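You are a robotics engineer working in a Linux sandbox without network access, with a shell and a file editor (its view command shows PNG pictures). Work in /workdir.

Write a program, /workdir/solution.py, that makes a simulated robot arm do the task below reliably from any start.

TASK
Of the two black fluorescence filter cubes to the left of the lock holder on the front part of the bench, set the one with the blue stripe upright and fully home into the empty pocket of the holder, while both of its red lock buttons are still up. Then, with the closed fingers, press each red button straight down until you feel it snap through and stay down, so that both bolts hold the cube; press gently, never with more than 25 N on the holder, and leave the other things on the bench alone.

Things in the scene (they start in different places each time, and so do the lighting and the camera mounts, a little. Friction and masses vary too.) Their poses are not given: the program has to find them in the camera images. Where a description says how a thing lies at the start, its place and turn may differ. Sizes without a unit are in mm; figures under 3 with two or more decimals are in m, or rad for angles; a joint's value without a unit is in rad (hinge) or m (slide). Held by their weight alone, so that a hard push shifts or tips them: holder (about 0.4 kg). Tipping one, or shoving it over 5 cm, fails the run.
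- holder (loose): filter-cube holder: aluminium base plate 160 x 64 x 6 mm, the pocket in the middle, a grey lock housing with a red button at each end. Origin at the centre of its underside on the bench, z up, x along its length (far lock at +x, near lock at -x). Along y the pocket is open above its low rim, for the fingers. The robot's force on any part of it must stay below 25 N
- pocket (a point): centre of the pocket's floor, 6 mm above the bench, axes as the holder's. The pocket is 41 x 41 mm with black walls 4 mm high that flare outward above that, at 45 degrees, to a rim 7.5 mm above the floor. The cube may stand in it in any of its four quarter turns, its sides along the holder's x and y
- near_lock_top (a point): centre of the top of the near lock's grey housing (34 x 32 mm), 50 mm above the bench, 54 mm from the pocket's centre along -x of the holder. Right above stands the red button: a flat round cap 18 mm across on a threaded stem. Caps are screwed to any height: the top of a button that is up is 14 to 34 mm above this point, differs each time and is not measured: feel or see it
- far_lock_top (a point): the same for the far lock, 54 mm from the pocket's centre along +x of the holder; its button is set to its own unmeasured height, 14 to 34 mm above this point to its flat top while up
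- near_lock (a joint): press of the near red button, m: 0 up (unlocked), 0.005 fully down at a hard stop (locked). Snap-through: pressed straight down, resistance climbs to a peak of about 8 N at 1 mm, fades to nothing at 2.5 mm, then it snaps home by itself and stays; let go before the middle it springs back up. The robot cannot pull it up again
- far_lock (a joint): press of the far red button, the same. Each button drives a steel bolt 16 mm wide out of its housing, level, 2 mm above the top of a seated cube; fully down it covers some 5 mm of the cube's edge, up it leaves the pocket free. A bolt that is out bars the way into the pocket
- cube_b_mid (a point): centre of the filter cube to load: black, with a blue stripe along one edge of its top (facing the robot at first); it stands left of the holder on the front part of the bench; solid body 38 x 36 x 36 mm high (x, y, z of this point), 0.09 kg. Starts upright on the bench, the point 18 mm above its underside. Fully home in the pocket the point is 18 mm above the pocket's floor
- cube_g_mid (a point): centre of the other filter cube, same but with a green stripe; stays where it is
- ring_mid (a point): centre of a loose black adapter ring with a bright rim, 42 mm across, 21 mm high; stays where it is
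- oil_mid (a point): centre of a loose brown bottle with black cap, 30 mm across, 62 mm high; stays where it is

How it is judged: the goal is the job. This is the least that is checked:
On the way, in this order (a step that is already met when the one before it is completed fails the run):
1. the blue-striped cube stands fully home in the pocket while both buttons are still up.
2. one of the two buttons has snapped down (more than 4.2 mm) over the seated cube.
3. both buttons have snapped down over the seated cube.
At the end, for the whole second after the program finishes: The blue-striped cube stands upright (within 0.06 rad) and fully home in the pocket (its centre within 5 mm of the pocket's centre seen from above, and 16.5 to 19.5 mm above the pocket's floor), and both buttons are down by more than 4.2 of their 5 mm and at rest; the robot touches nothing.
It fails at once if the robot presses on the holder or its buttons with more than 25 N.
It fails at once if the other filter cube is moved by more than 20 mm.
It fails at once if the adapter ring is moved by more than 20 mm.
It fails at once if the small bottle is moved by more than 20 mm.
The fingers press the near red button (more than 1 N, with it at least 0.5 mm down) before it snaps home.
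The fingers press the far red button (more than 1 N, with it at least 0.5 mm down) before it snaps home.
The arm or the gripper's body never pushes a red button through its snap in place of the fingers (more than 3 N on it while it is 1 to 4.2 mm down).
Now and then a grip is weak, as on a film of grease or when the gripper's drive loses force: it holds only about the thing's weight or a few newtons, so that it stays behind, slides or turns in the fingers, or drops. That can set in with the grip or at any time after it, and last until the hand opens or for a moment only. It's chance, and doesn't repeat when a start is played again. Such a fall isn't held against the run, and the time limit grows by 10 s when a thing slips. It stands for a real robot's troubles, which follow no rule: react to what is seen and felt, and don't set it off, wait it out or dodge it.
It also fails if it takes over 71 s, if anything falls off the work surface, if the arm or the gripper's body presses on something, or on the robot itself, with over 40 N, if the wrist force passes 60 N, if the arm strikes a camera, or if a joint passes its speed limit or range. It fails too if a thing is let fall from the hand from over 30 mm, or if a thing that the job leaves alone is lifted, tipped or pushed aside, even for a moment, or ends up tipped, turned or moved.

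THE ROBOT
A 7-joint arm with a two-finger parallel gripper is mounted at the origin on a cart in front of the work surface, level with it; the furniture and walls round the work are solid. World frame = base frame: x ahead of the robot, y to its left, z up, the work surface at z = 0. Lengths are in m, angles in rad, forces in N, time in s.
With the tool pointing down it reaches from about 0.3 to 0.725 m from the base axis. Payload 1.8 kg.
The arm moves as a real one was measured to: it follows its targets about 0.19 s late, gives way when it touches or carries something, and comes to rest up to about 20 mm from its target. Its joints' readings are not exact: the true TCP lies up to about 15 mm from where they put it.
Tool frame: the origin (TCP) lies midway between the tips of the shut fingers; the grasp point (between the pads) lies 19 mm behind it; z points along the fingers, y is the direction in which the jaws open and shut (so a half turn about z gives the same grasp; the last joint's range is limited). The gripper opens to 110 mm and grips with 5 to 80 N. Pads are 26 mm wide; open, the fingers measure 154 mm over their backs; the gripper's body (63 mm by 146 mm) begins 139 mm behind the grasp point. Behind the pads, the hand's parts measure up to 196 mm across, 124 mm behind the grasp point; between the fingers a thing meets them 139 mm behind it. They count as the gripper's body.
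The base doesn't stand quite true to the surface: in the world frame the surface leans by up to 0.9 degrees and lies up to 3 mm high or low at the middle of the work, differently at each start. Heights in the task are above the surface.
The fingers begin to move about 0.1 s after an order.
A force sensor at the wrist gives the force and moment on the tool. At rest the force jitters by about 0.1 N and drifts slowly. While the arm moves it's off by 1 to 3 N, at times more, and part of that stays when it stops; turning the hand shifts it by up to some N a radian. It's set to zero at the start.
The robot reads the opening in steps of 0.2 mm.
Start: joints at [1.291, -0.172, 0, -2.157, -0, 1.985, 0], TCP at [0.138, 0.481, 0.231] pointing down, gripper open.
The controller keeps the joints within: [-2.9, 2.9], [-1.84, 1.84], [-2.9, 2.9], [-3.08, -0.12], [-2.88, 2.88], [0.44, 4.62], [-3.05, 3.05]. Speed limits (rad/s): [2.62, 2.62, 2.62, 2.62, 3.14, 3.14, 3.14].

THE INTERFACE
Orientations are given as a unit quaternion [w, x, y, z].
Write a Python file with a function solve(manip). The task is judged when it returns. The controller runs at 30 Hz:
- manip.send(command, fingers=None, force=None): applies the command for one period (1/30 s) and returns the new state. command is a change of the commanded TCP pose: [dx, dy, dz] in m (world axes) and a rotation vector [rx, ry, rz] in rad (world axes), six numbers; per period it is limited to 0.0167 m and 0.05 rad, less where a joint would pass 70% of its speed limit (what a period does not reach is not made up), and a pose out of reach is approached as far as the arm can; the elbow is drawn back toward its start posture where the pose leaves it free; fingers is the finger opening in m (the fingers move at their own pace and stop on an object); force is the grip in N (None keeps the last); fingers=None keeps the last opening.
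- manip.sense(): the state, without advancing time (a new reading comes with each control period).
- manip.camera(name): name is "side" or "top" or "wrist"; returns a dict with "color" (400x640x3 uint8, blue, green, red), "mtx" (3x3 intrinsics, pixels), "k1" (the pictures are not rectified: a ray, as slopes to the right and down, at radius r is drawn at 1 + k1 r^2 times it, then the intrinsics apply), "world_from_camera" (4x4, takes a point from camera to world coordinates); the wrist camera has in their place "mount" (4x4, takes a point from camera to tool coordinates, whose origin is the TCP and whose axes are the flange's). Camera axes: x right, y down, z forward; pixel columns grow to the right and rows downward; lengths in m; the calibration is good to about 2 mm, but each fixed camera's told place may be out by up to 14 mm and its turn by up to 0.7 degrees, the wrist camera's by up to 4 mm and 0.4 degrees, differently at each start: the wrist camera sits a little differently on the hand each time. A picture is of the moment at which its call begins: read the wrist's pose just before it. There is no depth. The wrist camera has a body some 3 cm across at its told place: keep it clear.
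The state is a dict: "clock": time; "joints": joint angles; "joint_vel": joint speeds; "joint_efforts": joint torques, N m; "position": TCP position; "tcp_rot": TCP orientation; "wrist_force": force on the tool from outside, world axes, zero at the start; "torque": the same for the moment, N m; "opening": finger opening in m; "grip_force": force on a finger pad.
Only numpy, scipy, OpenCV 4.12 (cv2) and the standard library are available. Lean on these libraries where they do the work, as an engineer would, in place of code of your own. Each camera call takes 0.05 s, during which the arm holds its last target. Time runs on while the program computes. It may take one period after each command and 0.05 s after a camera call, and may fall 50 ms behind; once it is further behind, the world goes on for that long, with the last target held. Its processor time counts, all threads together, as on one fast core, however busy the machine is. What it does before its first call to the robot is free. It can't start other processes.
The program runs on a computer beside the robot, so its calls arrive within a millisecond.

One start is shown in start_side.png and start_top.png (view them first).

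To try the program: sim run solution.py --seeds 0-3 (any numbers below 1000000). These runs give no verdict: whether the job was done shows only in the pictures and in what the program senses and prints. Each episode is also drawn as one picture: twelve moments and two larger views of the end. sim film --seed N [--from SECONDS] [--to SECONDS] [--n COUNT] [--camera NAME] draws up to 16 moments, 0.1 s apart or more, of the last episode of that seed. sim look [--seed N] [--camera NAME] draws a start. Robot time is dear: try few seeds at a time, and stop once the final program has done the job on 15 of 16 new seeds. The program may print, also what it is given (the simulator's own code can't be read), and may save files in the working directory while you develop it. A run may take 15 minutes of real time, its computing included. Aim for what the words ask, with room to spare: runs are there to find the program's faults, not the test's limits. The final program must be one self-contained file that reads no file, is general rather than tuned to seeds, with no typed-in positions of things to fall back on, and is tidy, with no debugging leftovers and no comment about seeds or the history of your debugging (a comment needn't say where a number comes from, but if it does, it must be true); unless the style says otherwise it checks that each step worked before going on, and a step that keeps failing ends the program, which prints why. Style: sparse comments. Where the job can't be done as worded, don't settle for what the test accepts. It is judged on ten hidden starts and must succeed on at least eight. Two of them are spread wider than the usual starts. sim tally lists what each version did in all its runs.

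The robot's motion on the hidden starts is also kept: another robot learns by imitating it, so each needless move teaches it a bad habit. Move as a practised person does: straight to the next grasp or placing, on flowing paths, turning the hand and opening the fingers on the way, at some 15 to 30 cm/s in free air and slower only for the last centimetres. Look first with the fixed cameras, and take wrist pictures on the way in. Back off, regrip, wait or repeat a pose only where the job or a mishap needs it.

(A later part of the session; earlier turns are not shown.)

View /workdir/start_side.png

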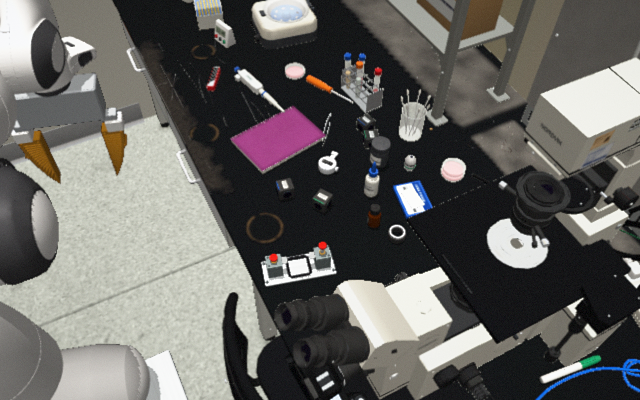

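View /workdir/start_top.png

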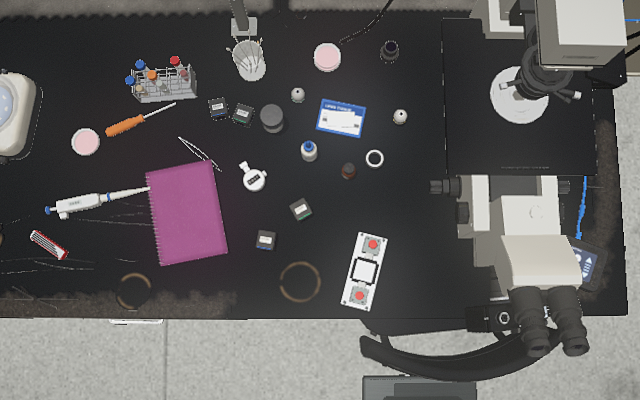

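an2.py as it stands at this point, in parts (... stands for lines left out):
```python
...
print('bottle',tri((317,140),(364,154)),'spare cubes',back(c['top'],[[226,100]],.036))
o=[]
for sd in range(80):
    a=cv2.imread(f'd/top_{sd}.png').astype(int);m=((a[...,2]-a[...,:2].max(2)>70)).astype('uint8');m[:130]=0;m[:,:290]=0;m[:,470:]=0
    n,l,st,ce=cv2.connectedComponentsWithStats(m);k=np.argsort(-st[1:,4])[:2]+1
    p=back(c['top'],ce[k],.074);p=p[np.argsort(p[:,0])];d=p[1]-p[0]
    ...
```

```bash
cd /workdir; cat > solution.py <<'E'
"""Seat the blue-striped filter cube in the lock holder, then press both red lock buttons."""
import cv2
import numpy as np
from scipy.spatial.transform import Rotation

cv2.setNumThreads(1)

PERIOD = 1 / 30
UP = np.array([0.0, 0.0, 1.0])
FLIP = Rotation.from_euler("x", np.pi)

CUBE = np.array([0.038, 0.036, 0.036])
LABEL = np.array([0.0132, 0.0256])
STRIPE_X, STRIPE_LENGTH = -0.0177, 0.029
PLATE = np.array([0.160, 0.064, 0.006])
LOCK_X = np.array([-0.054, 0.054])
HOUSING = np.array([0.034, 0.032, 0.044])
CAP_LOW, CAP_HIGH = 0.058, 0.078  # above the pocket's floor
REACH = 0.76

TIP_CORNER_X = 0.0105  # the fingertips' corner that the wrist camera sees, in the tool frame
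OPEN = 0.056
GRIP_FORCE = 30.0
GRIP_DEPTH = 0.020  # fingertips below the cube's top
CARRY_HEIGHT = 0.076  # cube's underside above the bench: clears the bottle and the housings
PRESS_LEAN = -0.2  # to the left, away from the microscope
SPEED = 0.19
TRIES = 4


class Mishap(Exception):
    """A step went wrong in a way that another try may mend."""


def wrap(angle, period=2 * np.pi):
    return (angle + period / 2) % period - period / 2


def pose(position, rotation):
    matrix = np.eye(4)
    matrix[:3, :3], matrix[:3, 3] = rotation.as_matrix(), position
    return matrix


def flat_pose(position, yaw):
    return pose(position, Rotation.from_euler("z", yaw))


def transform(matrix, points):
    return np.asarray(points) @ matrix[:3, :3].T + matrix[:3, 3]


def heading(matrix):
    return np.arctan2(matrix[1, 0], matrix[0, 0])


def hand_rotation(angles):
    return Rotation.from_euler("ZYX", angles) * FLIP


def sample(image, pixels):
    flat = pixels.reshape(len(pixels), -1, 2).astype(np.float32)
    values = cv2.remap(image, flat, None, cv2.INTER_LINEAR, borderMode=cv2.BORDER_REPLICATE)
    return values.reshape(pixels.shape[:-1] + image.shape[2:])


# ---------------------------------------------------------------- seeing

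class View:
    """A picture with the pose of its camera."""

    def __init__(self, shot, camera_pose):
        self.color, self.mtx, self.k1, self.pose = shot["color"], shot["mtx"], shot["k1"], camera_pose
        self.origin = camera_pose[:3, 3]

    def project(self, points):
        local = (points - self.origin) @ self.pose[:3, :3]
        slopes = np.clip(local[..., :2] / np.maximum(local[..., 2:], 1e-3), -1.5, 1.5)
        slopes = slopes * (1 + self.k1 * (slopes ** 2).sum(-1, keepdims=True))
        return slopes * np.diag(self.mtx)[:2] + self.mtx[:2, 2]

    def on_plane(self, pixels, z):
        slopes = cv2.undistortPoints(np.float64(pixels).reshape(-1, 1, 2), self.mtx,
                                     np.array([self.k1, 0, 0, 0])).reshape(-1, 2)
        rays = np.c_[slopes, np.ones(len(slopes))] @ self.pose[:3, :3].T
        return self.origin + rays * ((z - self.origin[2]) / rays[:, 2:])

    def shows(self, pixels, margin=3):
        return ((pixels >= margin) & (pixels < np.array(self.color.shape[1::-1]) - margin)).all(-1)

    def plan(self, centre, radius, step):
        """The picture redrawn on the level plane through centre, and the points of its pixels."""
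        axis = np.arange(-radius, radius, step)
        points = np.dstack([*np.meshgrid(axis, axis), np.zeros((len(axis),) * 2)]) + centre
        return sample(self.color, self.project(points)).astype(np.float32), points

    def blobs(self, low, high, min_area):
        """Centroids and pixel boxes of the patches within an HSV range; the hue may wrap through red."""
        hsv = cv2.cvtColor(self.color, cv2.COLOR_BGR2HSV)
        hsv[..., 0] -= low[0] % 180
        hsv[..., 0][hsv[..., 0] > 255 - low[0] % 180] -= 76
        mask = cv2.inRange(hsv, (0, *low[1:]), (high[0] - low[0], *high[1:]))
        _, _, stats, centroids = cv2.connectedComponentsWithStats(mask)
        keep = 1 + np.flatnonzero(stats[1:, 4] >= min_area)
        return centroids[keep], stats[keep]

    def red_blobs(self):
        return self.blobs((-8, 105, 70), (7, 255, 255), 20)


def is_finger(bgr):
    blue, green, red = np.moveaxis(bgr.astype(np.float32), -1, 0)
    return (red - blue > 25) & (blue < 0.55 * red) & (green > 0.5 * red)


def blueness(bgr):
    return bgr[..., 0] - np.maximum(bgr[..., 1], bgr[..., 2])


def greenness(bgr):
    return bgr[..., 1] - (bgr[..., 0] + 2 * bgr[..., 2]) / 3 - np.maximum(bgr[..., 0] - bgr[..., 1], 0)


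def find_cubes(view, centre, radius, tint=blueness):
    """Poses of the cube tops near centre that show a white label and a stripe of the tint, best first."""
    step = 0.001 if radius < 0.08 else 0.002
    plan, points = view.plan(centre, radius, step)
    grey = plan.mean(2)
    light, colour = np.log(grey + 10), tint(plan) / (grey + 30)
    spots = cv2.GaussianBlur(light, (0, 0), 0.005 / step) - cv2.GaussianBlur(light, (0, 0), 0.012 / step)
    rows, cols = np.nonzero((spots == cv2.dilate(spots, np.ones((7, 7)))) & (spots > 0.08))
    if not len(rows):
        return []
    strongest = np.argsort(-spots[rows, cols])[:60]
    shifts = np.mgrid[-1:2, -1:2].reshape(2, -1).T * 0.0015 / step
    centres = np.c_[cols, rows][strongest, None] + shifts
    yaws = np.linspace(-np.pi, np.pi, 60, endpoint=False)

    def mean(image, xs, ys):
        offsets = np.add.outer(xs, 1j * np.array(ys)).ravel() * np.exp(1j * yaws)[:, None] / 1000 / step
        pixels = centres[:, :, None, None] + np.dstack([offsets.real, offsets.imag])
        return sample(image, pixels).mean(-1)

    label = np.minimum(mean(light, [-4, 4], [-10, -3]), mean(light, [-4, 4], [3, 10]))
    body = np.maximum.reduce([mean(light, [x], [-9, 0, 9]) for x in (-11, 11)]
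                             + [mean(light, [-4, 4], [y]) for y in (-17, 17)])
    stripe = mean(colour, [STRIPE_X * 1000], [-12, -6, 0, 6, 12]) - mean(colour, [-11, 12], [-8, 8])
    scores = np.where((label - body > 0.25) & (stripe > 0.05), (label - body) * stripe, 0)
    found = []
    for k in np.argsort(-scores.max((1, 2))):
        shift, turn = np.unravel_index(scores[k].argmax(), scores[k].shape)
        if scores[k, shift, turn] > 0:
            found.append(flat_pose(points[0, 0] + np.r_[centres[k, shift] * step, 0], yaws[turn]))
    return found


def find_holder(view):
    """Pose of the pocket's floor, from the two red caps with a bright plate under them."""
    caps = view.on_plane(view.red_blobs()[0], PLATE[2] + (CAP_LOW + CAP_HIGH) / 2)
    border = np.array([(x, y, 0) for x in np.linspace(-0.07, 0.07, 9) for y in (-0.028, 0.028)])
    best, best_light = None, 90
    for near in caps:
        for far in caps:
            span = far - near
            if span[0] > 0 and abs(np.linalg.norm(span) - np.ptp(LOCK_X)) < 0.012:
                guess = flat_pose(np.r_[(near + far)[:2] / 2, PLATE[2]], np.arctan2(span[1], span[0]))
                light = sample(view.color, view.project(transform(guess, border))).min(-1).mean()
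                if light > best_light:
                    best, best_light = guess, light
    return best


def rectangle(length, width, spacing, inset):
    """Points along the sides of a rectangle, with their outward normals."""
    points, normals = [], []
    for sign in (-1, 1):
        for x in np.linspace(inset - length / 2, length / 2 - inset, int(length / spacing)):
            points.append((x, sign * width / 2, 0))
            normals.append((0, sign, 0))
        for y in np.linspace(inset - width / 2, width / 2 - inset, int(width / spacing)):
            points.append((sign * length / 2, y, 0))
            normals.append((sign, 0, 0))
    return np.array(points), np.array(normals, float)


def behind_box(points, eye, low, high):
    with np.errstate(divide="ignore", invalid="ignore"):
        a, b = (low - points) / (eye - points), (high - points) / (eye - points)
    return np.maximum(np.minimum(a, b).max(1), 0) < np.maximum(a, b).min(1)


class Track:
    """A thing's pose and its covariance (shift, then turn), refined by fitting its edges in pictures."""

    def __init__(self, start, spread):
        self.pose, self.cov = start, np.diag(np.square(spread))
        self.eye = None
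        self.fixes = 0

    @property
    def position(self):
        return self.pose[:3, 3]

    def loosen(self, shift, turn=0.0):
        self.cov = self.cov + np.diag(np.square(np.r_[np.ones(3) * shift, np.ones(3) * turn]))

    def fit(self, view, start, reach):
        """Iterated Kalman update from edges sought within reach pixels; False if they are not there."""
        if self.eye is not None:
            # The joint readings' error changes as the arm travels.
            travel = np.linalg.norm(view.origin - self.eye)
            self.loosen(np.array([0.012, 0.012, 0.006]) * travel + 0.0001, 0.02 * travel)
        self.eye = view.origin
        prior = np.zeros((7, 7))
        prior[:6, :6] = np.linalg.inv(self.cov)
        prior[6, 6] = 1 / 0.25 ** 2  # seventh unknown: how far bright edges bloom, in pixels
        current, bloom = start.copy(), 0.0
        for search in (reach, 3):
            points, normals, sigma, blooms = self.edges(view, current)
            if len(points) < self.MIN_EDGES:
                return False
            world = transform(current, points)
            pixels = view.project(world)
            along = view.project(world + 1e-4 * np.cross(UP, normals) @ current[:3, :3].T) - pixels
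            across = along[:, ::-1] * [-1, 1] / np.linalg.norm(along, axis=1, keepdims=True)
            offsets = np.arange(-search - 2, search + 2.1, 0.5)
            profiles = sample(view.color, pixels[:, None] + offsets[:, None] * across[:, None]).astype(np.float32)
            response = self.response(profiles, blooms)
            peak = response[:, 4:-4].argmax(1) + 4
            index = np.arange(len(peak))[:, None], peak[:, None] + np.arange(-4, 5)
            weights = np.maximum(response[index] - 0.4 * response[index][:, 4:5], 0)
            found = pixels + across * ((weights * offsets[index[1]]).sum(1) / (weights.sum(1) + 1e-9))[:, None]
            good = (self.plausible(profiles[index], blooms) & ~is_finger(profiles[index]).any(1)
                    & view.shows(found, 5) & (peak > 4) & (peak < len(offsets) - 5))
            if good.sum() < self.MIN_EDGES:
                return False
            points, found, across, sigma, blooms = (a[good] for a in (points, found, across, sigma, blooms))
            for scale in (search, search / 2, 1.0, 0.7):
                world = transform(current, points)
                pixels = view.project(world)
                slope = ((view.project(world[:, None] + 1e-5 * np.eye(3)) - pixels[:, None])
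                         * across[:, None]).sum(2) / 1e-5
                jacobian = np.c_[slope, np.cross(world - current[:3, 3], slope), blooms]
                residual = ((found - pixels) * across).sum(1) - bloom * blooms
                weight = 1 / sigma ** 2 / (1 + (residual / scale) ** 2) ** 2
                drift = np.r_[current[:3, 3] - self.position,
                              Rotation.from_matrix(current[:3, :3] @ self.pose[:3, :3].T).as_rotvec(), bloom]
                information = prior + jacobian.T @ (jacobian * weight[:, None])
                change = np.linalg.solve(information, jacobian.T @ (weight * residual) - prior @ drift)
                current[:3, 3] += change[:3]
                current[:3, :3] = Rotation.from_rotvec(change[3:6]).as_matrix() @ current[:3, :3]
                bloom += change[6]
        agreeing = np.abs(residual) < 1.0
        if agreeing.sum() < max(self.MIN_EDGES, 0.6 * len(residual)):
            return False
        self.pose, self.cov = current, np.linalg.inv(information)[:6, :6]
        self.fixes += 1
        return True

    def response(self, profiles, blooms):
        return -np.gradient(cv2.blur(profiles.mean(2), (3, 1)), axis=1)


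class Cube(Track):
    """Origin at the centre of the top, the stripe toward -x."""

    MIN_EDGES = 18
    POINTS, NORMALS = rectangle(*LABEL, 0.0025, 0.002)
    STRIPE = np.array([(STRIPE_X, y, 0) for y in np.linspace(-0.4, 0.4, 10) * STRIPE_LENGTH])

    def edges(self, view, current):
        points = np.r_[self.POINTS, self.STRIPE]
        normals = np.r_[self.NORMALS, np.tile([-1.0, 0, 0], (len(self.STRIPE), 1))]
        return points, normals, np.full(len(points), 0.5), np.arange(len(points)) < len(self.POINTS)

    def response(self, profiles, blooms):
        return np.where(blooms[:, None], super().response(profiles, blooms), blueness(profiles))

    def plausible(self, profiles, blooms):
        grey = profiles.mean(2)
        return np.where(blooms, grey[:, 0] > 1.25 * grey[:, -1] + 5, blueness(profiles[:, 4]) > 12)

    def update(self, view, radius=0.05):
        if not view.shows(view.project(self.position), 20):
            return False
        return any(self.fit(view, guess, 4) for guess in find_cubes(view, self.position, radius)[:2])


class Holder(Track):
    """Origin at the centre of the pocket's floor."""

    MIN_EDGES = 14
    POINTS, NORMALS = rectangle(*PLATE[:2], 0.0035, 0.003)

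    def __init__(self, start, spread):
        super().__init__(start, spread)
        self.cap_sums = np.zeros((2, 2))

    def edges(self, view, current):
        eye = transform(np.linalg.inv(current), view.origin)
        visible = np.ones(len(self.POINTS), bool)
        for x in LOCK_X:
            for half, top in ((HOUSING[:2] / 2 + 0.003, HOUSING[2] + 0.002), (np.full(2, 0.011), CAP_HIGH)):
                visible &= ~behind_box(self.POINTS, eye, np.r_[[x, 0] - half, 0], np.r_[[x, 0] + half, top])
        # Where a side face of the plate shows, the edge found may be its top or its foot.
        sight = eye - self.POINTS
        face = np.maximum((sight * self.NORMALS).sum(1), 0) / (sight ** 2).sum(1) * PLATE[2] * view.mtx[0, 0]
        points = self.POINTS - np.outer(face > 0, UP) * PLATE[2] / 2
        return points[visible], self.NORMALS[visible], (0.8 + 3 * face)[visible], np.ones(visible.sum())

    def plausible(self, profiles, blooms):
        grey = profiles.mean(2)
        return grey[:, 0] > 1.7 * grey[:, -1] + 15

    def update(self, view):
        distance = np.linalg.norm(view.origin - self.position)
        reach = int(np.clip(2.5 * np.sqrt(np.trace(self.cov[:3, :3])) * view.mtx[0, 0] / distance, 4, 10))
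        return self.fit(view, self.pose, reach)

    def measure_caps(self, view):
        """Collect the caps' heights from where they are seen along their stems."""
        centroids, boxes = view.red_blobs()
        for lock, x in enumerate(LOCK_X):
            ends = transform(self.pose, [(x, 0, CAP_LOW), (x, 0, CAP_HIGH)])
            low, high = view.project(ends)
            radius = 0.009 * view.mtx[0, 0] / ((ends[0] - view.origin) @ view.pose[:3, 2])
            length = np.linalg.norm(high - low)
            for centroid, box in zip(centroids, boxes):
                share = (centroid - low) @ (high - low) / length ** 2
                whole = box[4] > 0.8 * np.pi * radius ** 2 and view.shows(centroid, radius + 3)
                if whole and -0.6 < share < 1.3 and np.linalg.norm(low + share * (high - low) - centroid) < 3:
                    self.cap_sums[lock] += np.array([share, 1]) * length ** 2

    def cap(self, lock):
        """Top of a red cap; as high as it can be until it has been seen from the side."""
        total, weight = self.cap_sums[lock]
        height = CAP_LOW + total / weight * (CAP_HIGH - CAP_LOW) + 0.002 if weight > 60 else CAP_HIGH
        return transform(self.pose, (LOCK_X[lock], 0, np.clip(height, CAP_LOW, CAP_HIGH)))


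def mount_correction(view, opening):
    """Shift of the wrist camera that puts the open fingertips where they are known to be."""
    tips = []
    for side in (-1, 1):
        u, v = view.project(np.array([TIP_CORNER_X, side * opening / 2, 0])).round().astype(int)
        mask = cv2.morphologyEx(np.uint8(is_finger(view.color[v - 16:v + 20, u - 16:u + 17])),
                                cv2.MORPH_OPEN, np.ones((2, 2)), anchor=(0, 0))
        rows, cols = np.nonzero(mask)
        if len(rows) < 30 or rows.min() == 0:
            return np.zeros(3)
        near_tip = cols[rows < rows.min() + 6]
        tips.append((u - 16 + (near_tip.max() if side < 0 else near_tip.min()) + 0.5, v - 16 + rows.min()))
    return np.array([TIP_CORNER_X, 0, 0]) - view.on_plane(tips, 0).mean(0)


# ---------------------------------------------------------------- moving

class Arm:
    """Follows a sum of overlapping smooth strokes in (x, y, z, yaw, pitch, roll), trimming out sag and friction."""

    def __init__(self, manip):
        self.manip, self.state = manip, manip.sense()
        self.sent_position, self.sent_rotation = self.position.copy(), self.rotation
        self.base = np.r_[self.position, (self.rotation * FLIP.inv()).as_euler("ZYX")]
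        self.strokes = []
        self.trim = np.zeros(6)
        self.trimming = np.ones(6)
        self.opening = None
        self.forces = [self.state["wrist_force"]] * 8
        self.force_zero = np.zeros(3)
        self.trimmed_at = self.shot_at = self.clock
        self.mount_shift = np.zeros(3)

    @property
    def clock(self):
        return self.state["clock"]

    @property
    def position(self):
        return np.asarray(self.state["position"])

    @property
    def rotation(self):
        return Rotation.from_quat(self.state["tcp_rot"], scalar_first=True)

    @property
    def pose(self):
        return pose(self.position, self.rotation)

    @property
    def force(self):
        return self.state["wrist_force"] - self.force_zero

    @property
    def goal(self):
        return self.base + sum(stroke[2] for stroke in self.strokes)

    @property
    def time_left(self):
        return max((start + duration - self.clock for start, duration, *_ in self.strokes), default=0.0)

    def reference(self, time):
        total = self.base.copy()
        for start, duration, change, bow in self.strokes:
            done = (1 - np.cos(np.pi * min(max((time - start) / duration, 0), 1))) / 2
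            total += done * change + 2 * done * (1 - done) * bow
        return total

    def stroke(self, axes, target, duration, delay=0.0, via=None):
        """Bring the goal's axes to target; via is the control point of a curved path."""
        change, bow = np.zeros(6), np.zeros(6)
        change[axes] = target - self.goal[axes]
        if via is not None:
            bow[axes] = via - target + change[axes] / 2
        self.strokes.append((self.clock + delay, duration, change, bow))

    def halt(self):
        """Drop what is planned and come to rest."""
        now = self.reference(self.clock)
        velocity = (now - self.reference(self.clock - 0.05)) / 0.05
        self.base, self.strokes = now - 0.2 * velocity, []
        self.strokes.append((self.clock - 0.25, 0.5, 0.4 * velocity, np.zeros(6)))

    def zero_force(self):
        self.force_zero = np.median(self.forces, axis=0)

    def step(self, lead=0.0):
        self.state = self.manip.sense()
        now = self.clock
        while self.strokes and sum(self.strokes[0][:2]) < now - 0.3:
            self.base = self.base + self.strokes.pop(0)[2]
        expected = (self.reference(now - 0.12) + self.reference(now - 0.26)) / 2  # the arm's lag
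        error = np.r_[expected[:3] - self.position,
                      (hand_rotation(expected[3:]) * self.rotation.inv()).as_rotvec()] * self.trimming
        limit = np.repeat([0.03, 0.07], 3)
        self.trim = np.clip(self.trim + 3.0 * error * min(now - self.trimmed_at, 0.1), -limit, limit)
        self.trimmed_at = now
        push = self.trim + 0.5 * error
        target = self.reference(now + PERIOD + lead)
        shift = target[:3] + push[:3] - self.sent_position
        turn = (Rotation.from_rotvec(push[3:]) * hand_rotation(target[3:]) * self.sent_rotation.inv()).as_rotvec()
        shift /= max(1, np.linalg.norm(shift) / 0.0165)
        turn /= max(1, np.linalg.norm(turn) / 0.049)
        self.sent_position += shift
        self.sent_rotation = Rotation.from_rotvec(turn) * self.sent_rotation
        self.state = self.manip.send(np.r_[shift, turn], fingers=self.opening, force=GRIP_FORCE)
        self.forces = self.forces[1:] + [self.state["wrist_force"]]

    def look(self):
        """One period of motion, then a wrist picture."""
        self.step(lead=0.025)
        shot = self.manip.camera("wrist")
        self.shot_at = self.clock
        mount = np.array(shot["mount"])
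        mount[:3, 3] += self.mount_shift
        return View(shot, self.pose @ mount)

    def advance(self, on_view=None, interval=0.3):
        if on_view and self.clock - self.shot_at > interval:
            on_view(self.look())
        else:
            self.step()


# ---------------------------------------------------------------- the job

XY, Z, TURN, PLANAR = [0, 1], [2], [3, 4, 5], [0, 1, 3]


class Job:
    def __init__(self, manip):
        self.manip, self.arm = manip, Arm(manip)
        self.survey()

    def survey(self):
        """Find the things in the top picture and check the wrist camera against the fingertips."""
        shot = self.manip.camera("top")
        top = View(shot, np.array(shot["world_from_camera"]))
        start = find_holder(top)
        if start is None:
            raise Mishap("the holder is not to be seen")
        holder = Holder(start, [0.005, 0.005, 0.001, 0.002, 0.002, 0.05])
        holder.update(top)
        self.holder = Holder(holder.pose, [0.02, 0.02, 0.01, 0.012, 0.012, 0.03])

        centre = np.r_[self.holder.position[:2] + [0, 0.18], CUBE[2]]
        blue, green = ([c for c in find_cubes(top, centre, 0.32, tint) if np.hypot(*c[:2, 3]) < REACH]
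                       for tint in (blueness, greenness))
        if not blue:
            raise Mishap("no blue-striped cube is to be seen on the front of the bench")
        self.cube = Cube(blue[0], [0.02, 0.02, 0.008, 0.012, 0.012, 0.2])
        bottles = top.on_plane(top.blobs((2, 130, 35), (14, 255, 170), 8)[0], 0.04)
        self.neighbours = ([(c[:2, 3], 0.025, CUBE[2]) for c in green[:1]] + [(b[:2], 0.018, 0.062) for b in bottles])
        self.top_cube, self.top_holder = blue[0][:3, 3].copy(), holder.position.copy()

        # The further out the pocket, the more the hand leans back from the microscope's overhanging stage.
        self.lean = -np.interp(self.holder.position[0], [0.51, 0.62], [0, 0.38])

        shot = self.manip.camera("wrist")
        self.arm.mount_shift = mount_correction(View(shot, np.array(shot["mount"])), self.arm.state["opening"])
        self.arm.state = self.manip.sense()

    def see_holder(self, view):
        if self.holder.update(view):
            self.holder.measure_caps(view)

    def see_cube(self, view):
        if self.cube.update(view, 0.05 if self.cube.fixes else 0.07) and not self.holder.fixes:
            # The top camera is off by nearly the same for both things.
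            self.holder.pose[:3, 3] = self.top_holder + self.cube.position - self.top_cube
            self.holder.cov[:3, :3] = self.cube.cov[:3, :3] + np.eye(3) * 0.004 ** 2
        if self.cube.fixes > 1:
            self.see_holder(view)

    def steer(self, aim):
        """Blend a newly seen place and heading into the motion under way."""
        distance = np.linalg.norm(aim[XY] - self.arm.goal[XY])
        self.arm.stroke(PLANAR, aim[PLANAR], 0.3 + distance / 0.08)

    def lower(self, aim, gates, on_view, creep, until):
        """Go down toward aim(), passing each gate (height above it, sideways tolerance) only when lined up."""
        arm, started, waited, speed = self.arm, self.arm.clock, 0.0, 0.0

        def look(view):
            on_view(view)
            self.steer(aim())

        while not until():
            target, before = aim(), arm.clock
            if before - started > 8:
                raise Mishap("the hand did not get down to its goal")
            height = arm.goal[2] - target[2]
            off = np.linalg.norm(target[XY] - arm.position[:2]) - 0.001 * waited
            floor = max((h for h, tolerance in gates if off > tolerance and height > h - 0.001), default=None)
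            if floor is None:
                wanted = np.clip(5 * (height - gates[-1][0] / 2), creep, 0.16) if creep or height > 0 else 0.0
            else:
                wanted = np.clip(4 * (height - floor), 0, 0.16)
                waited += PERIOD * (wanted < 0.01)
            arm.advance(look if height > gates[-1][0] else None)
            elapsed = arm.clock - before
            speed = min(wanted, speed + 0.6 * elapsed)
            arm.stroke(Z, arm.goal[2] - speed * elapsed, 0.12)

    def grasp_turn(self):
        """Of the cube's quarter turns, the one with room for the fingers and the least turning."""
        things = self.neighbours + [(transform(self.holder.pose, (x, 0, 0))[:2], 0.022, 0.05) for x in LOCK_X]
        centre = self.cube.position[:2] if self.holder.fixes else self.top_cube[:2]
        shift = self.holder.position[:2] - self.top_holder[:2] if self.holder.fixes else 0

        def cost(turn):
            yaw = wrap(heading(self.cube.pose) + turn)
            axes = flat_pose(np.zeros(3), yaw)[:2, :2]
            crowding = 0.0
            for k, (place, radius, height) in enumerate(things):
                local = np.abs((place + shift * (k < len(self.neighbours)) - centre) @ axes)
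                finger = [0.014, OPEN / 2 + 0.25 * (height - 0.005)]
                crowding += max(0.016 - (np.linalg.norm(np.maximum(local - finger, 0)) - radius), 0)
            turning = abs(yaw - self.arm.goal[3]) + 1.3 * abs(yaw - heading(self.holder.pose))
            return turning + 300 * crowding + 20 * (abs(yaw - 0.35) > 1.9)

        return min(np.arange(4) * np.pi / 2, key=cost)

    def pick(self):
        arm, turn = self.arm, self.grasp_turn()

        def aim():
            yaw = wrap(heading(self.cube.pose) + turn)
            # The pads meet the cube about half way up the gripped depth.
            tips = self.cube.position - GRIP_DEPTH / 2 * (UP - hand_rotation([yaw, self.lean, 0]).apply(UP))
            return np.r_[tips, yaw]

        def look(view):
            self.see_cube(view)
            self.steer(aim())

        target = aim()
        duration = max(np.linalg.norm(target[XY] - arm.goal[XY]) / SPEED, abs(target[3] - arm.goal[3]) / 0.7, 0.6)
        arm.opening = OPEN
        arm.stroke(XY, target[XY], duration)
        arm.stroke(TURN, [target[3], self.lean, 0], duration * 0.9)
        arm.stroke(Z, target[2] + 0.075, duration)
        started = arm.clock
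        while arm.clock < started + duration - 0.3 or self.cube.fixes < 2:
            if arm.clock > started + duration + 1:
                raise Mishap("the wrist camera does not find the cube")
            arm.advance(look if np.linalg.norm(target[XY] - arm.position[:2]) < 0.33 else None)
        arm.zero_force()

        def arrived():
            if arm.force[2] > 5:
                raise Mishap("a finger landed on something beside or on the cube")
            error = aim()[:3] - arm.position
            return error[2] > -0.003 and np.linalg.norm(error[:2]) < 0.004

        self.lower(aim, [(0.055, 0.02), (0.028, 0.005), (0.0, 1.0)], self.see_cube, 0.0, arrived)
        arm.opening = 0.0
        width, closing = CUBE[1 - round(turn / (np.pi / 2)) % 2], arm.clock
        while arm.clock < closing + 1 and arm.state["grip_force"] < 0.6 * GRIP_FORCE:
            arm.step()
        if abs(arm.state["opening"] - width) > 0.004:
            raise Mishap("the fingers did not close on the cube's faces")
        self.width = arm.state["opening"]

    def place(self):
        arm = self.arm
        self.cube.loosen(np.abs(arm.pose[:3, 1]) * 0.003, [0, 0, 0.05])
        self.cube.update(arm.look())
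        grip = np.linalg.inv(arm.pose) @ self.cube.pose
        turn = wrap(arm.goal[3] - heading(self.cube.pose))
        turn -= wrap(turn, np.pi / 2)

        def aim():
            yaw = heading(self.holder.pose)
            held = pose(np.zeros(3), hand_rotation([yaw, self.lean, 0])) @ grip
            yaw -= wrap(heading(held) + turn - yaw)
            under = transform(pose(np.zeros(3), hand_rotation([yaw, self.lean, 0])) @ grip, -CUBE[2] * UP)
            return np.r_[self.holder.position - under, yaw]

        def see(view):
            nonlocal grip
            self.see_holder(view)
            held = Cube(arm.pose @ grip, [0.0005, 0.0005, 0.0005, 0.003, 0.003, 0.01])
            if not held.update(view, 0.04):
                return
            grip = np.linalg.inv(arm.pose) @ held.pose

        def look(view):
            see(view)
            self.steer(aim())

        def check_grip():
            if arm.state["opening"] < self.width - 0.004:
                raise Mishap("the cube slipped out of the fingers")

        target = aim()
        local = transform(np.linalg.inv(self.holder.pose), self.cube.position)
        duration = max(np.linalg.norm(target[XY] - arm.goal[XY]) / SPEED + 0.3, abs(target[3] - arm.goal[3]) / 0.7, 0.8)
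        # Come in from the holder's open side rather than over a button.
        via = target[XY] + self.holder.pose[:2, 1] * np.clip(local[1], -0.1, 0.1)
        arm.stroke(Z, target[2] + CARRY_HEIGHT - PLATE[2], 0.7)
        arm.stroke(XY, target[XY], duration, delay=0.4, via=via)
        arm.stroke(TURN, [target[3], self.lean, 0], duration * 0.85, delay=0.4)
        end = arm.clock + 0.4 + duration
        while arm.clock < end - 0.1:
            check_grip()
            arm.advance(look)

        def touched():
            check_grip()
            height = arm.position[2] - aim()[2]
            if height > 0.012 and np.linalg.norm(arm.state["wrist_force"] - np.median(arm.forces, axis=0)) < 1.5:
                arm.zero_force()
            return arm.force[2] > 2.5 or height < -0.005

        arm.zero_force()
        self.lower(aim, [(0.05, 0.003), (0.012, 0.0012)], see, 0.022, touched)
        print("touch", (arm.position - aim()[:3]) * 1000, arm.force)
        arm.trimming[2] = 0
        deadline = arm.clock + 1.5
        while arm.force[2] < 5 and arm.position[2] > aim()[2] - 0.005 and arm.clock < deadline:
            arm.stroke(Z, arm.goal[2] - 0.012 * PERIOD, 0.12)
            arm.step()
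        print("seat", (arm.position - aim()[:3]) * 1000, arm.force)
        self.cube = Cube(arm.pose @ grip, [0.003, 0.003, 0.001, 0.01, 0.01, 0.05])
        self.unload()
        arm.opening = OPEN - 0.004
        while arm.state["opening"] < self.width + 0.006:
            arm.step()

    def unload(self):
        """Take the pressure off and make the goal the place where the hand is."""
        arm = self.arm
        arm.stroke(Z, arm.position[2], 0.15)

    def press(self, lock, leaving_pocket):
        arm = self.arm

        def aim():
            return np.r_[self.holder.cap(lock), arm.goal[3]]

        def look(view):
            self.see_holder(view)
            self.steer(aim())

        clear = self.holder.cap(lock)[2] + 0.014
        if not leaving_pocket:
            clear = max(clear, arm.position[2] + 0.016)
        rise = 0.3 + (clear - arm.position[2]) / 0.16
        arm.stroke(Z, clear, rise)
        delay = 0.65 * rise if leaving_pocket else 0.4 * rise
        duration = 0.45 + np.linalg.norm(aim()[XY] - arm.goal[XY]) / 0.25
        arm.stroke(XY, aim()[XY], duration, delay=delay)
        arm.stroke(TURN, [arm.goal[3], 0, PRESS_LEAN], duration + 0.2, delay=delay - 0.2)
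        end = arm.clock + delay + duration
        while arm.clock < end:
            if arm.force[2] < 1:
                arm.trimming[2] = 1
            if arm.position[2] > self.holder.position[2] + 0.05:
                arm.opening = 0.0
            arm.advance(look)
        arm.trimming[2] = 1
        arm.zero_force()
        self.lower(aim, [(0.008, 0.0025)], self.see_holder, 0.022,
                   lambda: arm.force[2] > 2 or arm.position[2] < aim()[2] - 0.015)
        print("cap", (arm.position - aim()[:3]) * 1000, arm.force)
        arm.trimming[2] = 0
        contact, peak, deadline = arm.position[2], 0.0, arm.clock + 3
        while arm.force[2] < 14 and arm.clock < deadline:
            peak = max(peak, arm.force[2])
            if peak > 5 and contact - arm.position[2] > 0.0035:
                break
            arm.stroke(Z, arm.goal[2] - 0.018 * PERIOD, 0.12)
            arm.step()
        print("snap", peak, contact - arm.position[2], arm.force)
        self.unload()

    def run(self):
        arm = self.arm
        self.pick()
        self.place()
        self.press(0, True)
        self.press(1, False)
        arm.stroke(Z, arm.position[2] + 0.04, 0.6)
        while arm.time_left > -0.2 and arm.strokes:
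            arm.step()


def solve(manip):
    try:
        Job(manip).run()
    except Mishap as mishap:
        print(f"Stopped: {mishap}.")
E
cat > t1.py <<'E'
exec(open('an5.py').read().split("print(cam")[0])
import solution as S,time
np.set_printoptions(precision=1,suppress=True)
for sd in range(80):
    sh=dict(c0['top']);sh['color']=cv2.imread(f'd/top_{sd}.png');v=S.View(sh,sh['world_from_camera'])
    t=time.time();h=S.find_holder(v);H=S.Holder(h,[0.005, 0.005, 0.001, 0.002, 0.002, 0.05]);ok=H.update(v)
    ce=np.r_[h[:2,3]+[0,.18],.036]
    b,g=([c for c in S.find_cubes(v,ce,.32,t) if np.hypot(*c[:2,3])<.76] for t in(S.blueness,S.greenness))
    bo=v.on_plane(v.blobs((2, 130, 35), (14, 255, 170), 8)[0], 0.04);bo=bo[(np.hypot(bo[:,0],bo[:,1])<.8)&(bo[:,0]>.38)]
    f=lambda L:[np.r_[c[:2,3]*1e3,np.degrees(S.heading(c))].round().tolist() for c in L]
    print(sd,ok,(H.position-h[:3,3])*1e3,f(b),f(g),(bo[:,:2]*1e3).round().tolist(),'%.2f'%(time.time()-t))
sh=pics[0][1];print('mount',S.mount_correction(S.View(sh,sh['mount']),.1104)*1e3)
v=S.View(c0['top'],c0['top']['world_from_camera']);h=S.find_holder(v);b=S.find_cubes(v,np.array([.55,.3,.036]),.1)[0]
C=S.Cube(b,[0.02, 0.02, 0.008, 0.012, 0.012, 0.2]);H=S.Holder(h,[.006,.006,.008,.012,.012,.03]);H.pose[:3,3]+=[.004,-.003,.01]
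for i in range(1,len(pics)):
    c=cam(i);v=S.View(c,c['world_from_camera']);t=time.time();a=C.update(v,.07);t1=time.time();k=H.update(v)
    if k:H.measure_caps(v)
    e=lambda T:np.r_[T.position*1e3,R.from_matrix(T.pose[:3,:3]).as_euler('ZYX',degrees=True)]
    print(i,a,e(C),np.sqrt(np.diag(C.cov))[:3]*1e3,k,e(H),np.sqrt(np.diag(H.cov))[:3]*1e3,np.array([H.cap(0)[2],H.cap(1)[2]]-H.position[2])*1e3,'%.0f %.0f'%((t1-t)*1e3,(time.time()-t1)*1e3))
E
python3 t1.py
```

```text
0 True [0.1 0.4 0.1] [[682.0, 229.0, 174.0], [554.0, 296.0, 36.0]] [[463.0, 398.0, -54.0], [683.0, 229.0, 102.0]] [[667.0, 232.0]] 0.21
1 True [1.8 0.1 0.2] [[553.0, 282.0, 24.0], [552.0, 275.0, 24.0], [686.0, 241.0, 168.0], [656.0, 152.0, -138.0], [370.0, 211.0, 12.0], [523.0, 408.0, -156.0], [383.0, 233.0, 114.0]] [[522.0, 408.0, 24.0], [656.0, 152.0, -144.0], [686.0, 241.0, -180.0]] [[673.0, 249.0]] 0.21
2 True [ 0.   1.  -0.1] [[705.0, 264.0, -150.0], [631.0, 290.0, -66.0], [297.0, 171.0, 24.0], [365.0, 198.0, 12.0], [377.0, 220.0, 114.0]] [[707.0, 263.0, -174.0]] [[696.0, 262.0]] 0.21
3 True [ 1.2 -0.4 -0. ] [[499.0, 413.0, -12.0], [478.0, 478.0, -162.0], [295.0, 174.0, 36.0]] [[477.0, 478.0, 12.0]] [[698.0, 338.0]] 0.16
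4 True [-0.9  0.9  0.1] [[686.0, 290.0, -180.0], [583.0, 419.0, -12.0], [333.0, 207.0, 174.0]] [[434.0, 389.0, 12.0], [686.0, 290.0, -156.0]] [[672.0, 295.0]] 0.20
5 True [-1.4  0.2 -0.1] [[551.0, 458.0, -54.0], [350.0, 201.0, 138.0], [594.0, 391.0, 162.0], [594.0, 396.0, -168.0]] [[592.0, 396.0, 0.0], [592.0, 391.0, -6.0]] [[688.0, 327.0]] 0.16
6 True [ 1.6 -0.8 -0. ] [[464.0, 376.0, 0.0], [698.0, 276.0, 108.0]] [[626.0, 354.0, 42.0], [463.0, 377.0, -150.0], [698.0, 276.0, 108.0]] [[686.0, 280.0]] 0.20
7 True [1.4 2.1 0.2] [[642.0, 400.0, 30.0], [641.0, 407.0, 30.0], [379.0, 247.0, 120.0], [511.0, 412.0, -174.0]] [[510.0, 411.0, -12.0], [642.0, 398.0, -132.0]] [[713.0, 355.0]] 0.16
8 True [-0.4 -0.  -0. ] [[460.0, 400.0, -6.0], [460.0, 405.0, 0.0], [642.0, 149.0, 114.0], [347.0, 205.0, 144.0], [601.0, 187.0, 84.0], [561.0, 394.0, 162.0]] [[561.0, 394.0, -18.0], [642.0, 149.0, 114.0]] [[694.0, 281.0]] 0.20
9 True [-1.2  0.6 -0.1] [[604.0, 317.0, 18.0], [555.0, 109.0, -102.0]] [[544.0, 376.0, -42.0], [601.0, 317.0, -138.0]] [[725.0, 241.0]] 0.16
10 True [ 0.4  0.8 -0.2] [[514.0, 342.0, 24.0], [465.0, 401.0, 174.0], [295.0, 193.0, -24.0]] [[463.0, 401.0, -18.0], [514.0, 339.0, -132.0]] [[695.0, 307.0]] 0.20
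11 True [-1.1  0.4  0. ] [[563.0, 150.0, 54.0], [431.0, 342.0, -30.0], [325.0, 199.0, -54.0], [563.0, 338.0, 156.0]] [[563.0, 338.0, -24.0], [563.0, 150.0, 48.0]] [[704.0, 279.0]] 0.16
12 True [-0.4  1.2 -0.2] [[542.0, 477.0, -6.0], [541.0, 472.0, -18.0], [506.0, 393.0, -150.0]] [[508.0, 393.0, 6.0], [540.0, 478.0, 150.0], [538.0, 472.0, -180.0]] [[722.0, 298.0]] 0.20
13 True [ 0.6 -0.5  0.1] [[561.0, 366.0, -42.0], [306.0, 188.0, 24.0]] [[474.0, 396.0, 18.0]] [[717.0, 304.0]] 0.13
14 True [-2.2 -0.5  0.1] [[568.0, 438.0, 30.0], [540.0, 359.0, 168.0]] [[538.0, 359.0, -24.0]] [[703.0, 313.0]] 0.20
15 True [-0.5 -0.7  0.1] [[502.0, 294.0, 6.0], [707.0, 256.0, -138.0], [567.0, 378.0, -156.0]] [[566.0, 376.0, 6.0], [707.0, 256.0, -138.0]] [[693.0, 253.0]] 0.16
16 True [ 0.4 -0.9 -0. ] [[555.0, 430.0, 36.0]] [[491.0, 366.0, 24.0], [552.0, 430.0, -150.0]] [[674.0, 326.0]] 0.20
17 True [1.4 0.5 0.1] [[438.0, 482.0, 36.0], [640.0, 345.0, -132.0]] [[553.0, 397.0, 18.0], [552.0, 390.0, 18.0], [640.0, 345.0, -132.0]] [[628.0, 339.0]] 0.16
18 True [-1.7 -0.6 -0.1] [[523.0, 378.0, 0.0], [604.0, 154.0, 36.0], [622.0, 362.0, -162.0]] [[621.0, 362.0, 18.0], [604.0, 154.0, 36.0], [521.0, 378.0, -162.0]] [[714.0, 293.0]] 0.19
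19 True [-0.  -0.6 -0.1] [[576.0, 362.0, 6.0], [573.0, 427.0, 174.0]] [[572.0, 427.0, 6.0]] [[670.0, 316.0]] 0.16
20 True [0.7 1.2 0. ] [[423.0, 467.0, 36.0], [579.0, 393.0, 168.0]] [[576.0, 393.0, -18.0]] [[726.0, 279.0]] 0.20
21 True [ 0.3  0.  -0.1] [[494.0, 401.0, -48.0], [266.0, 201.0, -36.0], [570.0, 363.0, -150.0]] [[571.0, 363.0, 0.0], [494.0, 404.0, 156.0]] [[660.0, 289.0]] 0.16
22 True [ 1.3 -0.9 -0.1] [[468.0, 469.0, 30.0], [670.0, 305.0, -138.0], [336.0, 207.0, 162.0], [589.0, 407.0, 156.0]] [[589.0, 407.0, -36.0], [590.0, 412.0, -30.0], [670.0, 305.0, -144.0]] [[661.0, 303.0]] 0.20
23 True [ 0.1  2.  -0.2] [[504.0, 390.0, -36.0], [289.0, 209.0, -42.0], [482.0, 472.0, 150.0]] [[482.0, 472.0, -12.0]] [[738.0, 282.0]] 0.16
24 True [ 1.6 -0.1  0.1] [[508.0, 373.0, -30.0], [601.0, 336.0, 138.0], [361.0, 195.0, 162.0]] [[441.0, 425.0, 24.0], [601.0, 336.0, 138.0], [505.0, 373.0, 174.0]] [[592.0, 337.0]] 0.20
25 True [ 0.6  1.9 -0.1] [[478.0, 327.0, 12.0]] [[484.0, 403.0, 6.0], [476.0, 326.0, -156.0]] [[721.0, 292.0]] 0.16
26 True [-1.7 -0.3 -0.1] [[423.0, 413.0, -30.0]] [[580.0, 346.0, -30.0], [423.0, 414.0, -180.0]] [[714.0, 299.0]] 0.20
27 True [ 1.2 -0.1 -0.2] [[580.0, 384.0, 0.0], [378.0, 246.0, 114.0]] [[478.0, 426.0, 12.0], [577.0, 384.0, -180.0]] [[721.0, 285.0]] 0.16
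28 True [0.2 0.2 0. ] [[550.0, 329.0, 30.0]] [[448.0, 419.0, 18.0], [547.0, 329.0, -168.0], [549.0, 215.0, 54.0]] [[690.0, 297.0]] 0.20
29 True [-0.7 -0.5 -0.1] [[576.0, 292.0, -36.0], [667.0, 242.0, 120.0], [448.0, 347.0, -180.0], [335.0, 201.0, 168.0], [350.0, 225.0, 114.0], [644.0, 71.0, -114.0]] [[447.0, 347.0, 0.0], [667.0, 242.0, 120.0]] [[653.0, 246.0]] 0.16
30 True [ 0.1 -0.6 -0.1] [[441.0, 352.0, -42.0], [567.0, 416.0, -150.0]] [[570.0, 416.0, 6.0]] [[714.0, 271.0]] 0.19
31 True [-0.1  1.  -0.1] [[526.0, 422.0, -6.0], [561.0, 148.0, -156.0], [349.0, 214.0, -180.0], [496.0, 344.0, -132.0]] [[496.0, 344.0, 36.0], [561.0, 148.0, -156.0], [525.0, 423.0, -162.0]] [[701.0, 260.0]] 0.16
32 True [ 0.8  0.7 -0. ] [[658.0, 311.0, 138.0], [449.0, 439.0, 6.0], [614.0, 369.0, -180.0]] [[613.0, 369.0, 6.0], [658.0, 311.0, 132.0]] [[648.0, 314.0]] 0.20
33 True [-0.8 -1.4 -0. ] [[678.0, 263.0, 132.0], [490.0, 440.0, 36.0]] [[497.0, 362.0, -30.0], [678.0, 263.0, 132.0], [268.0, 185.0, -42.0]] [[668.0, 263.0]] 0.16
34 True [ 1.7 -0.3  0.1] [[571.0, 414.0, 0.0], [595.0, 353.0, -150.0]] [[595.0, 351.0, 24.0], [570.0, 414.0, 144.0]] [[714.0, 277.0]] 0.20
35 True [ 0.1  0.2 -0. ] [[567.0, 283.0, -12.0]] [[621.0, 399.0, -30.0], [566.0, 283.0, -162.0]] [[688.0, 317.0]] 0.17
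36 True [-1.  -1.1  0. ] [[545.0, 266.0, 6.0], [681.0, 217.0, -180.0], [453.0, 365.0, 174.0]] [[451.0, 367.0, 6.0], [681.0, 217.0, -144.0], [544.0, 266.0, -156.0]] [[665.0, 221.0]] 0.20
37 True [ 0.3  1.4 -0.1] [[451.0, 432.0, -42.0], [679.0, 306.0, -156.0]] [[481.0, 348.0, -6.0], [679.0, 306.0, -138.0]] [[670.0, 308.0]] 0.16
38 True [-1.  -0.2  0.2] [[525.0, 305.0, -18.0]] [[592.0, 375.0, -42.0]] [[703.0, 269.0]] 0.21
39 True [ 0.8 -1.2 -0. ] [[558.0, 385.0, -36.0], [639.0, 352.0, -162.0], [364.0, 187.0, 168.0]] [[638.0, 352.0, 18.0], [558.0, 387.0, 120.0]] [[738.0, 298.0]] 0.16
40 True [-1.1 -1.1  0.1] [[444.0, 333.0, -12.0]] [[566.0, 349.0, -42.0]] [[713.0, 289.0]] 0.20
41 True [-1.3  0.8 -0. ] [[565.0, 304.0, -18.0], [585.0, 407.0, -114.0], [259.0, 181.0, -30.0]] [[588.0, 407.0, 36.0], [563.0, 304.0, 144.0]] [[683.0, 261.0]] 0.16
42 True [-2.   0.1 -0. ] [[445.0, 301.0, 24.0], [681.0, 209.0, 168.0]] [[417.0, 414.0, 24.0], [445.0, 298.0, -138.0], [681.0, 209.0, 168.0]] [[670.0, 218.0]] 0.20
43 True [ 1.2  1.3 -0. ] [[498.0, 434.0, -24.0], [365.0, 203.0, 174.0], [455.0, 353.0, -150.0], [363.0, -44.0, 156.0], [510.0, 116.0, -96.0], [608.0, 142.0, -96.0], [379.0, 224.0, 120.0], [522.0, 71.0, 78.0], [577.0, 134.0, -90.0]] [[452.0, 353.0, 30.0], [305.0, 194.0, -36.0], [699.0, 191.0, 162.0]] [[735.0, 311.0]] 0.17
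44 True [ 1.1 -0.3  0. ] [[540.0, 413.0, 0.0], [592.0, 124.0, -144.0], [459.0, 367.0, 162.0]] [[459.0, 367.0, -6.0], [592.0, 124.0, -144.0], [538.0, 413.0, 162.0]] [[696.0, 302.0]] 0.21
45 True [-0.6  0.2 -0. ] [[442.0, 383.0, -24.0], [695.0, 165.0, 114.0], [593.0, 143.0, 84.0], [550.0, 387.0, -174.0], [338.0, 205.0, -54.0]] [[549.0, 387.0, 18.0], [695.0, 165.0, 114.0], [593.0, 141.0, 114.0]] [[685.0, 273.0]] 0.17
46 True [ 0.1 -0.2  0.1] [[497.0, 427.0, 24.0], [497.0, 422.0, 18.0], [547.0, 365.0, -156.0]] [[547.0, 363.0, 6.0]] [[686.0, 319.0]] 0.21
47 True [ 1.3 -1.6  0.1] [[641.0, 359.0, 6.0], [497.0, 383.0, -132.0]] [[497.0, 380.0, 42.0], [640.0, 359.0, -132.0]] [[729.0, 305.0]] 0.17
48 True [-0.4  0.6 -0.1] [[459.0, 416.0, -12.0], [665.0, 253.0, -96.0], [536.0, 233.0, -60.0], [610.0, 383.0, 120.0]] [[610.0, 383.0, -30.0]] [[704.0, 292.0]] 0.22
49 True [ 0.4 -0.8 -0. ] [[477.0, 361.0, 24.0]] [[581.0, 461.0, 6.0], [477.0, 360.0, -138.0]] [[654.0, 347.0]] 0.18
50 True [ 0.7  1.6 -0. ] [[574.0, 422.0, -24.0], [669.0, 250.0, 84.0]] [[669.0, 250.0, 84.0]] [[717.0, 279.0]] 0.22
51 True [0.6 1.6 0. ] [[467.0, 396.0, 0.0], [357.0, 230.0, -180.0], [623.0, 360.0, -180.0]] [[622.0, 360.0, 24.0]] [[683.0, 317.0]] 0.17
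52 True [ 0.1  0.9 -0. ] [[513.0, 429.0, -48.0], [283.0, 184.0, 150.0]] [[425.0, 411.0, 0.0]] [[706.0, 312.0]] 0.20
53 True [ 1.8 -2.4  0. ] [[584.0, 422.0, -18.0]] [[608.0, 338.0, -30.0], [581.0, 422.0, -180.0]] [[722.0, 264.0]] 0.16
54 True [ 0.   0.7 -0.2] [[565.0, 324.0, -60.0], [617.0, 389.0, -174.0]] [[615.0, 389.0, 18.0], [565.0, 327.0, 126.0]] [[713.0, 303.0]] 0.22
55 True [-0.1  1.6  0.1] [[436.0, 395.0, 24.0], [435.0, 400.0, 36.0], [591.0, 370.0, -162.0]] [[590.0, 370.0, 12.0]] [[715.0, 331.0]] 0.17
56 True [ 0.5  0.6 -0.2] [[544.0, 381.0, -6.0], [544.0, 376.0, -12.0], [578.0, 313.0, 168.0]] [[474.0, 359.0, 12.0], [578.0, 313.0, 162.0], [543.0, 382.0, 156.0], [541.0, 376.0, -180.0]] [[572.0, 311.0]] 0.22
57 True [-2.5 -0.2  0. ] [[683.0, 296.0, -144.0], [553.0, 424.0, 42.0], [582.0, 330.0, 168.0]] [[581.0, 330.0, 0.0], [683.0, 298.0, -174.0]] [[671.0, 293.0]] 0.16
58 True [ 1.3  0.5 -0. ] [[490.0, 271.0, -36.0], [581.0, 110.0, 90.0]] [[615.0, 426.0, -36.0], [581.0, 110.0, 90.0]] [[675.0, 193.0]] 0.21
59 True [-0.8  2.3 -0.1] [[482.0, 478.0, 60.0], [338.0, 220.0, 162.0]] [[424.0, 536.0, 30.0], [482.0, 477.0, -102.0], [339.0, 217.0, -36.0]] [[590.0, 430.0]] 0.16
60 True [ 1.1 -1.1  0.2] [[517.0, 301.0, 48.0]] [[508.0, 391.0, -48.0]] [[692.0, 240.0]] 0.19
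61 True [-0.1  0.9  0.1] [[531.0, 272.0, 6.0], [596.0, 372.0, -168.0], [451.0, 379.0, -78.0]] [[593.0, 372.0, 24.0], [532.0, 114.0, -48.0]] [[708.0, 241.0]] 0.16
62 True [-0.9 -0.5  0. ] [[457.0, 325.0, 18.0], [597.0, 85.0, 96.0]] [[616.0, 347.0, -54.0], [597.0, 85.0, 96.0]] [[690.0, 290.0]] 0.20
63 True [ 0.1 -0.2 -0.1] [[638.0, 324.0, -42.0]] [[456.0, 310.0, -6.0], [456.0, 315.0, 0.0], [636.0, 324.0, 114.0]] [[634.0, 252.0]] 0.16
64 True [-0.4 -0.2 -0. ] [[567.0, 231.0, 0.0], [579.0, 330.0, -144.0], [331.0, 190.0, 162.0]] [[579.0, 329.0, 24.0], [566.0, 231.0, -156.0]] [[699.0, 288.0]] 0.18
65 True [ 0.7  0.4 -0.1] [[535.0, 348.0, -48.0], [695.0, 282.0, 144.0], [557.0, 140.0, -168.0]] [[557.0, 140.0, -168.0], [696.0, 283.0, 144.0], [535.0, 350.0, 114.0]] [[687.0, 287.0]] 0.12
66 True [ 0.1 -0.  -0.2] [[534.0, 325.0, -18.0], [689.0, 261.0, -150.0], [614.0, 397.0, 156.0], [353.0, 199.0, 168.0]] [[614.0, 397.0, -18.0], [689.0, 261.0, -150.0], [531.0, 325.0, -180.0]] [[677.0, 261.0]] 0.16
67 True [ 0.8 -2.1 -0.1] [[472.0, 285.0, -12.0], [674.0, 247.0, -156.0], [493.0, 365.0, 132.0]] [[493.0, 365.0, -36.0], [674.0, 247.0, -180.0], [470.0, 285.0, 144.0], [350.0, 187.0, -18.0]] [[664.0, 252.0]] 0.13
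68 True [-0.  -0.3 -0.2] [[470.0, 284.0, -18.0], [583.0, 244.0, -168.0]] [[441.0, 424.0, 6.0], [583.0, 244.0, -168.0], [467.0, 284.0, 168.0]] [[575.0, 245.0]] 0.22
69 True [-0.  -0.6 -0.1] [[507.0, 410.0, 12.0]] [[432.0, 447.0, 30.0], [506.0, 410.0, 168.0]] [[686.0, 317.0]] 0.13
70 True [-0.3  1.9 -0.1] [[636.0, 403.0, -36.0]] [[492.0, 363.0, -6.0], [633.0, 403.0, 168.0]] [[694.0, 279.0]] 0.17
71 True [ 0.4 -0.6 -0.1] [[549.0, 457.0, -24.0]] [[644.0, 342.0, 0.0]] [] 0.16
72 True [ 0.5  1.3 -0. ] [[556.0, 345.0, -36.0]] [[452.0, 385.0, -6.0], [556.0, 348.0, 120.0]] [[677.0, 287.0]] 0.21
73 True [-0.1  0.2 -0.1] [[434.0, 460.0, -42.0]] [[556.0, 402.0, -24.0], [556.0, 158.0, -48.0], [431.0, 460.0, 168.0]] [[663.0, 364.0]] 0.17
74 True [-1.2 -0.8  0.2] [[559.0, 407.0, 18.0], [272.0, 165.0, 24.0]] [[631.0, 415.0, 48.0]] [[651.0, 342.0]] 0.20
75 True [-0.4  1.3 -0.2] [[585.0, 356.0, 6.0], [574.0, 146.0, -156.0], [465.0, 423.0, -144.0], [269.0, 194.0, 150.0]] [[465.0, 420.0, 30.0], [574.0, 146.0, -156.0], [584.0, 356.0, -144.0]] [[685.0, 314.0]] 0.16
76 True [1.8 0.7 0.1] [[467.0, 469.0, 42.0], [306.0, 198.0, 24.0]] [[593.0, 398.0, -36.0], [466.0, 469.0, -114.0]] [[690.0, 307.0]] 0.21
77 True [ 1.5 -0.6 -0.1] [[484.0, 501.0, -30.0], [477.0, 363.0, -162.0], [367.0, 210.0, 12.0]] [[475.0, 363.0, 18.0]] [[694.0, 279.0]] 0.16
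78 True [ 0.4 -0.1  0.1] [[555.0, 350.0, 6.0], [678.0, 267.0, 132.0], [276.0, 211.0, 24.0]] [[468.0, 426.0, -30.0], [678.0, 267.0, 120.0], [552.0, 350.0, 174.0]] [[669.0, 272.0]] 0.20
79 True [-1.9 -0.2  0.1] [[454.0, 505.0, 0.0]] [[457.0, 372.0, 24.0]] [[687.0, 302.0]] 0.16
mount [-0.3  0.9  0. ]
1 True [557.7 294.9  45.8  19.1  -0.2  -0. ] [4.7 3.2 4.9] True [529.3 120.   13.1 -20.6  -0.    0. ] [3.4 3.9 4.2] [60.8 78. ] 18 17
2 True [556.8 295.7  46.9  19.3  -0.3   0. ] [2.6 2.  3.4] True [529.2 119.7  13.2 -20.6  -0.    0. ] [2.6 3.7 3.9] [61.1 78. ] 17 17
3 True [556.  296.5  47.4  19.6  -0.3   0.2] [0.9 1.  2.5] True [530.3 121.   15.6 -20.4  -0.4   0.2] [1.4 2.8 3.1] [61.  71.8] 18 18
4 True [555.4 296.6  47.1  19.7  -0.3   0.3] [0.2 0.4 1.9] True [530.7 120.7  15.6 -20.4  -0.4   0.1] [0.5 2.4 2.9] [61.  72.3] 19 16
5 True [555.5 296.8  47.1  19.7  -0.1   0.3] [0.4 0.2 1.5] True [530.7 120.8  15.4 -20.4  -0.4   0.1] [0.4 2.1 2.6] [61.  72.6] 19 17
6 True [555.5 296.7  47.1  19.8   0.    0.4] [0.3 0.2 1.3] True [530.8 120.8  15.4 -20.4  -0.4   0.1] [0.3 2.  2.6] [61.  72.8] 22 16
7 True [555.5 296.7  47.1  19.8   0.2   0.4] [0.3 0.2 1.2] True [530.8 120.7  15.3 -20.4  -0.4   0.1] [0.3 2.  2.5] [60.9 73. ] 21 16
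8 True [554.2 297.1  46.   19.8   0.1   0.5] [0.4 0.2 1.1] True [530.2 120.8  14.6 -20.4  -0.4   0.1] [0.4 2.1 2.3] [60.9 72.6] 21 16
9 True [555.  296.5  45.5  19.8   0.1   0.5] [0.3 0.2 1.2] True [530.8 120.3  14.5 -20.4  -0.4   0.1] [0.5 2.  2.3] [61.  72.7] 20 17
10 True [555.  296.4  45.1  19.8   0.2   0.5] [0.3 0.2 1.1] True [530.9 120.   14.3 -20.4  -0.4   0.1] [0.4 1.8 2.2] [61.  72.8] 21 16
11 True [556.  296.4  45.   19.8   0.2   0.4] [0.3 0.5 1.2] True [531.6 119.3  14.5 -20.4  -0.3   0. ] [0.3 0.5 1.3] [61.  72.9] 20 17
12 True [556.5 296.2  44.7  19.9   0.2   0.3] [0.3 0.8 1.2] True [531.9 119.   14.6 -20.3  -0.6  -0. ] [0.3 0.2 1.1] [60.8 73.1] 20 18
13 True [556.5 296.4  44.5  19.9   0.2   0.2] [0.2 0.7 1.1] True [531.9 118.9  14.9 -20.2  -0.8  -0.1] [0.2 0.1 1. ] [60.6 73.3] 20 18
14 True [556.5 296.5  44.4  19.9   0.1   0.2] [0.2 0.7 1. ] True [532.  118.9  15.1 -20.2  -0.9  -0.1] [0.2 0.1 0.9] [60.3 73.5] 20 17
15 True [555.6 297.3  44.8  19.9   0.1   0.1] [0.2 0.8 0.9] True [531.4 119.6  15.  -20.1  -1.   -0.1] [0.2 0.1 0.8] [60.1 73.6] 20 17
16 True [556.4 296.6  44.7  20.    0.1  -0. ] [0.2 0.7 1. ] True [531.8 119.2  15.3 -20.1  -1.   -0.1] [0.2 0.1 0.8] [60.1 73.6] 18 17
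17 True [556.4 296.2  44.3  20.    0.1  -0.1] [0.3 0.7 0.9] True [531.9 118.9  15.4 -20.1  -1.1  -0.1] [0.6 0.3 0.9] [60.1 73.5] 20 16
18 True [556.4 296.2  44.1  20.    0.1  -0.1] [0.3 0.7 0.9] True [532.  118.8  15.5 -20.1  -1.1  -0.1] [0.5 0.2 0.8] [60.  73.5] 19 16
19 True [556.4 296.2  44.1  20.    0.   -0.1] [0.3 0.7 0.9] True [532.1 118.8  15.5 -20.1  -1.1  -0.1] [0.5 0.2 0.8] [60.1 73.4] 18 16
20 True [556.3 296.2  44.1  20.    0.   -0.1] [0.3 0.6 0.8] True [532.1 118.7  15.5 -20.1  -1.1  -0.1] [0.5 0.2 0.8] [60.1 73.3] 19 17
21 True [556.3 296.2  43.9  20.   -0.   -0.1] [0.3 0.6 0.8] True [532.2 118.7  15.6 -20.1  -1.1  -0.1] [0.5 0.2 0.8] [60.1 73.3] 20 17
```

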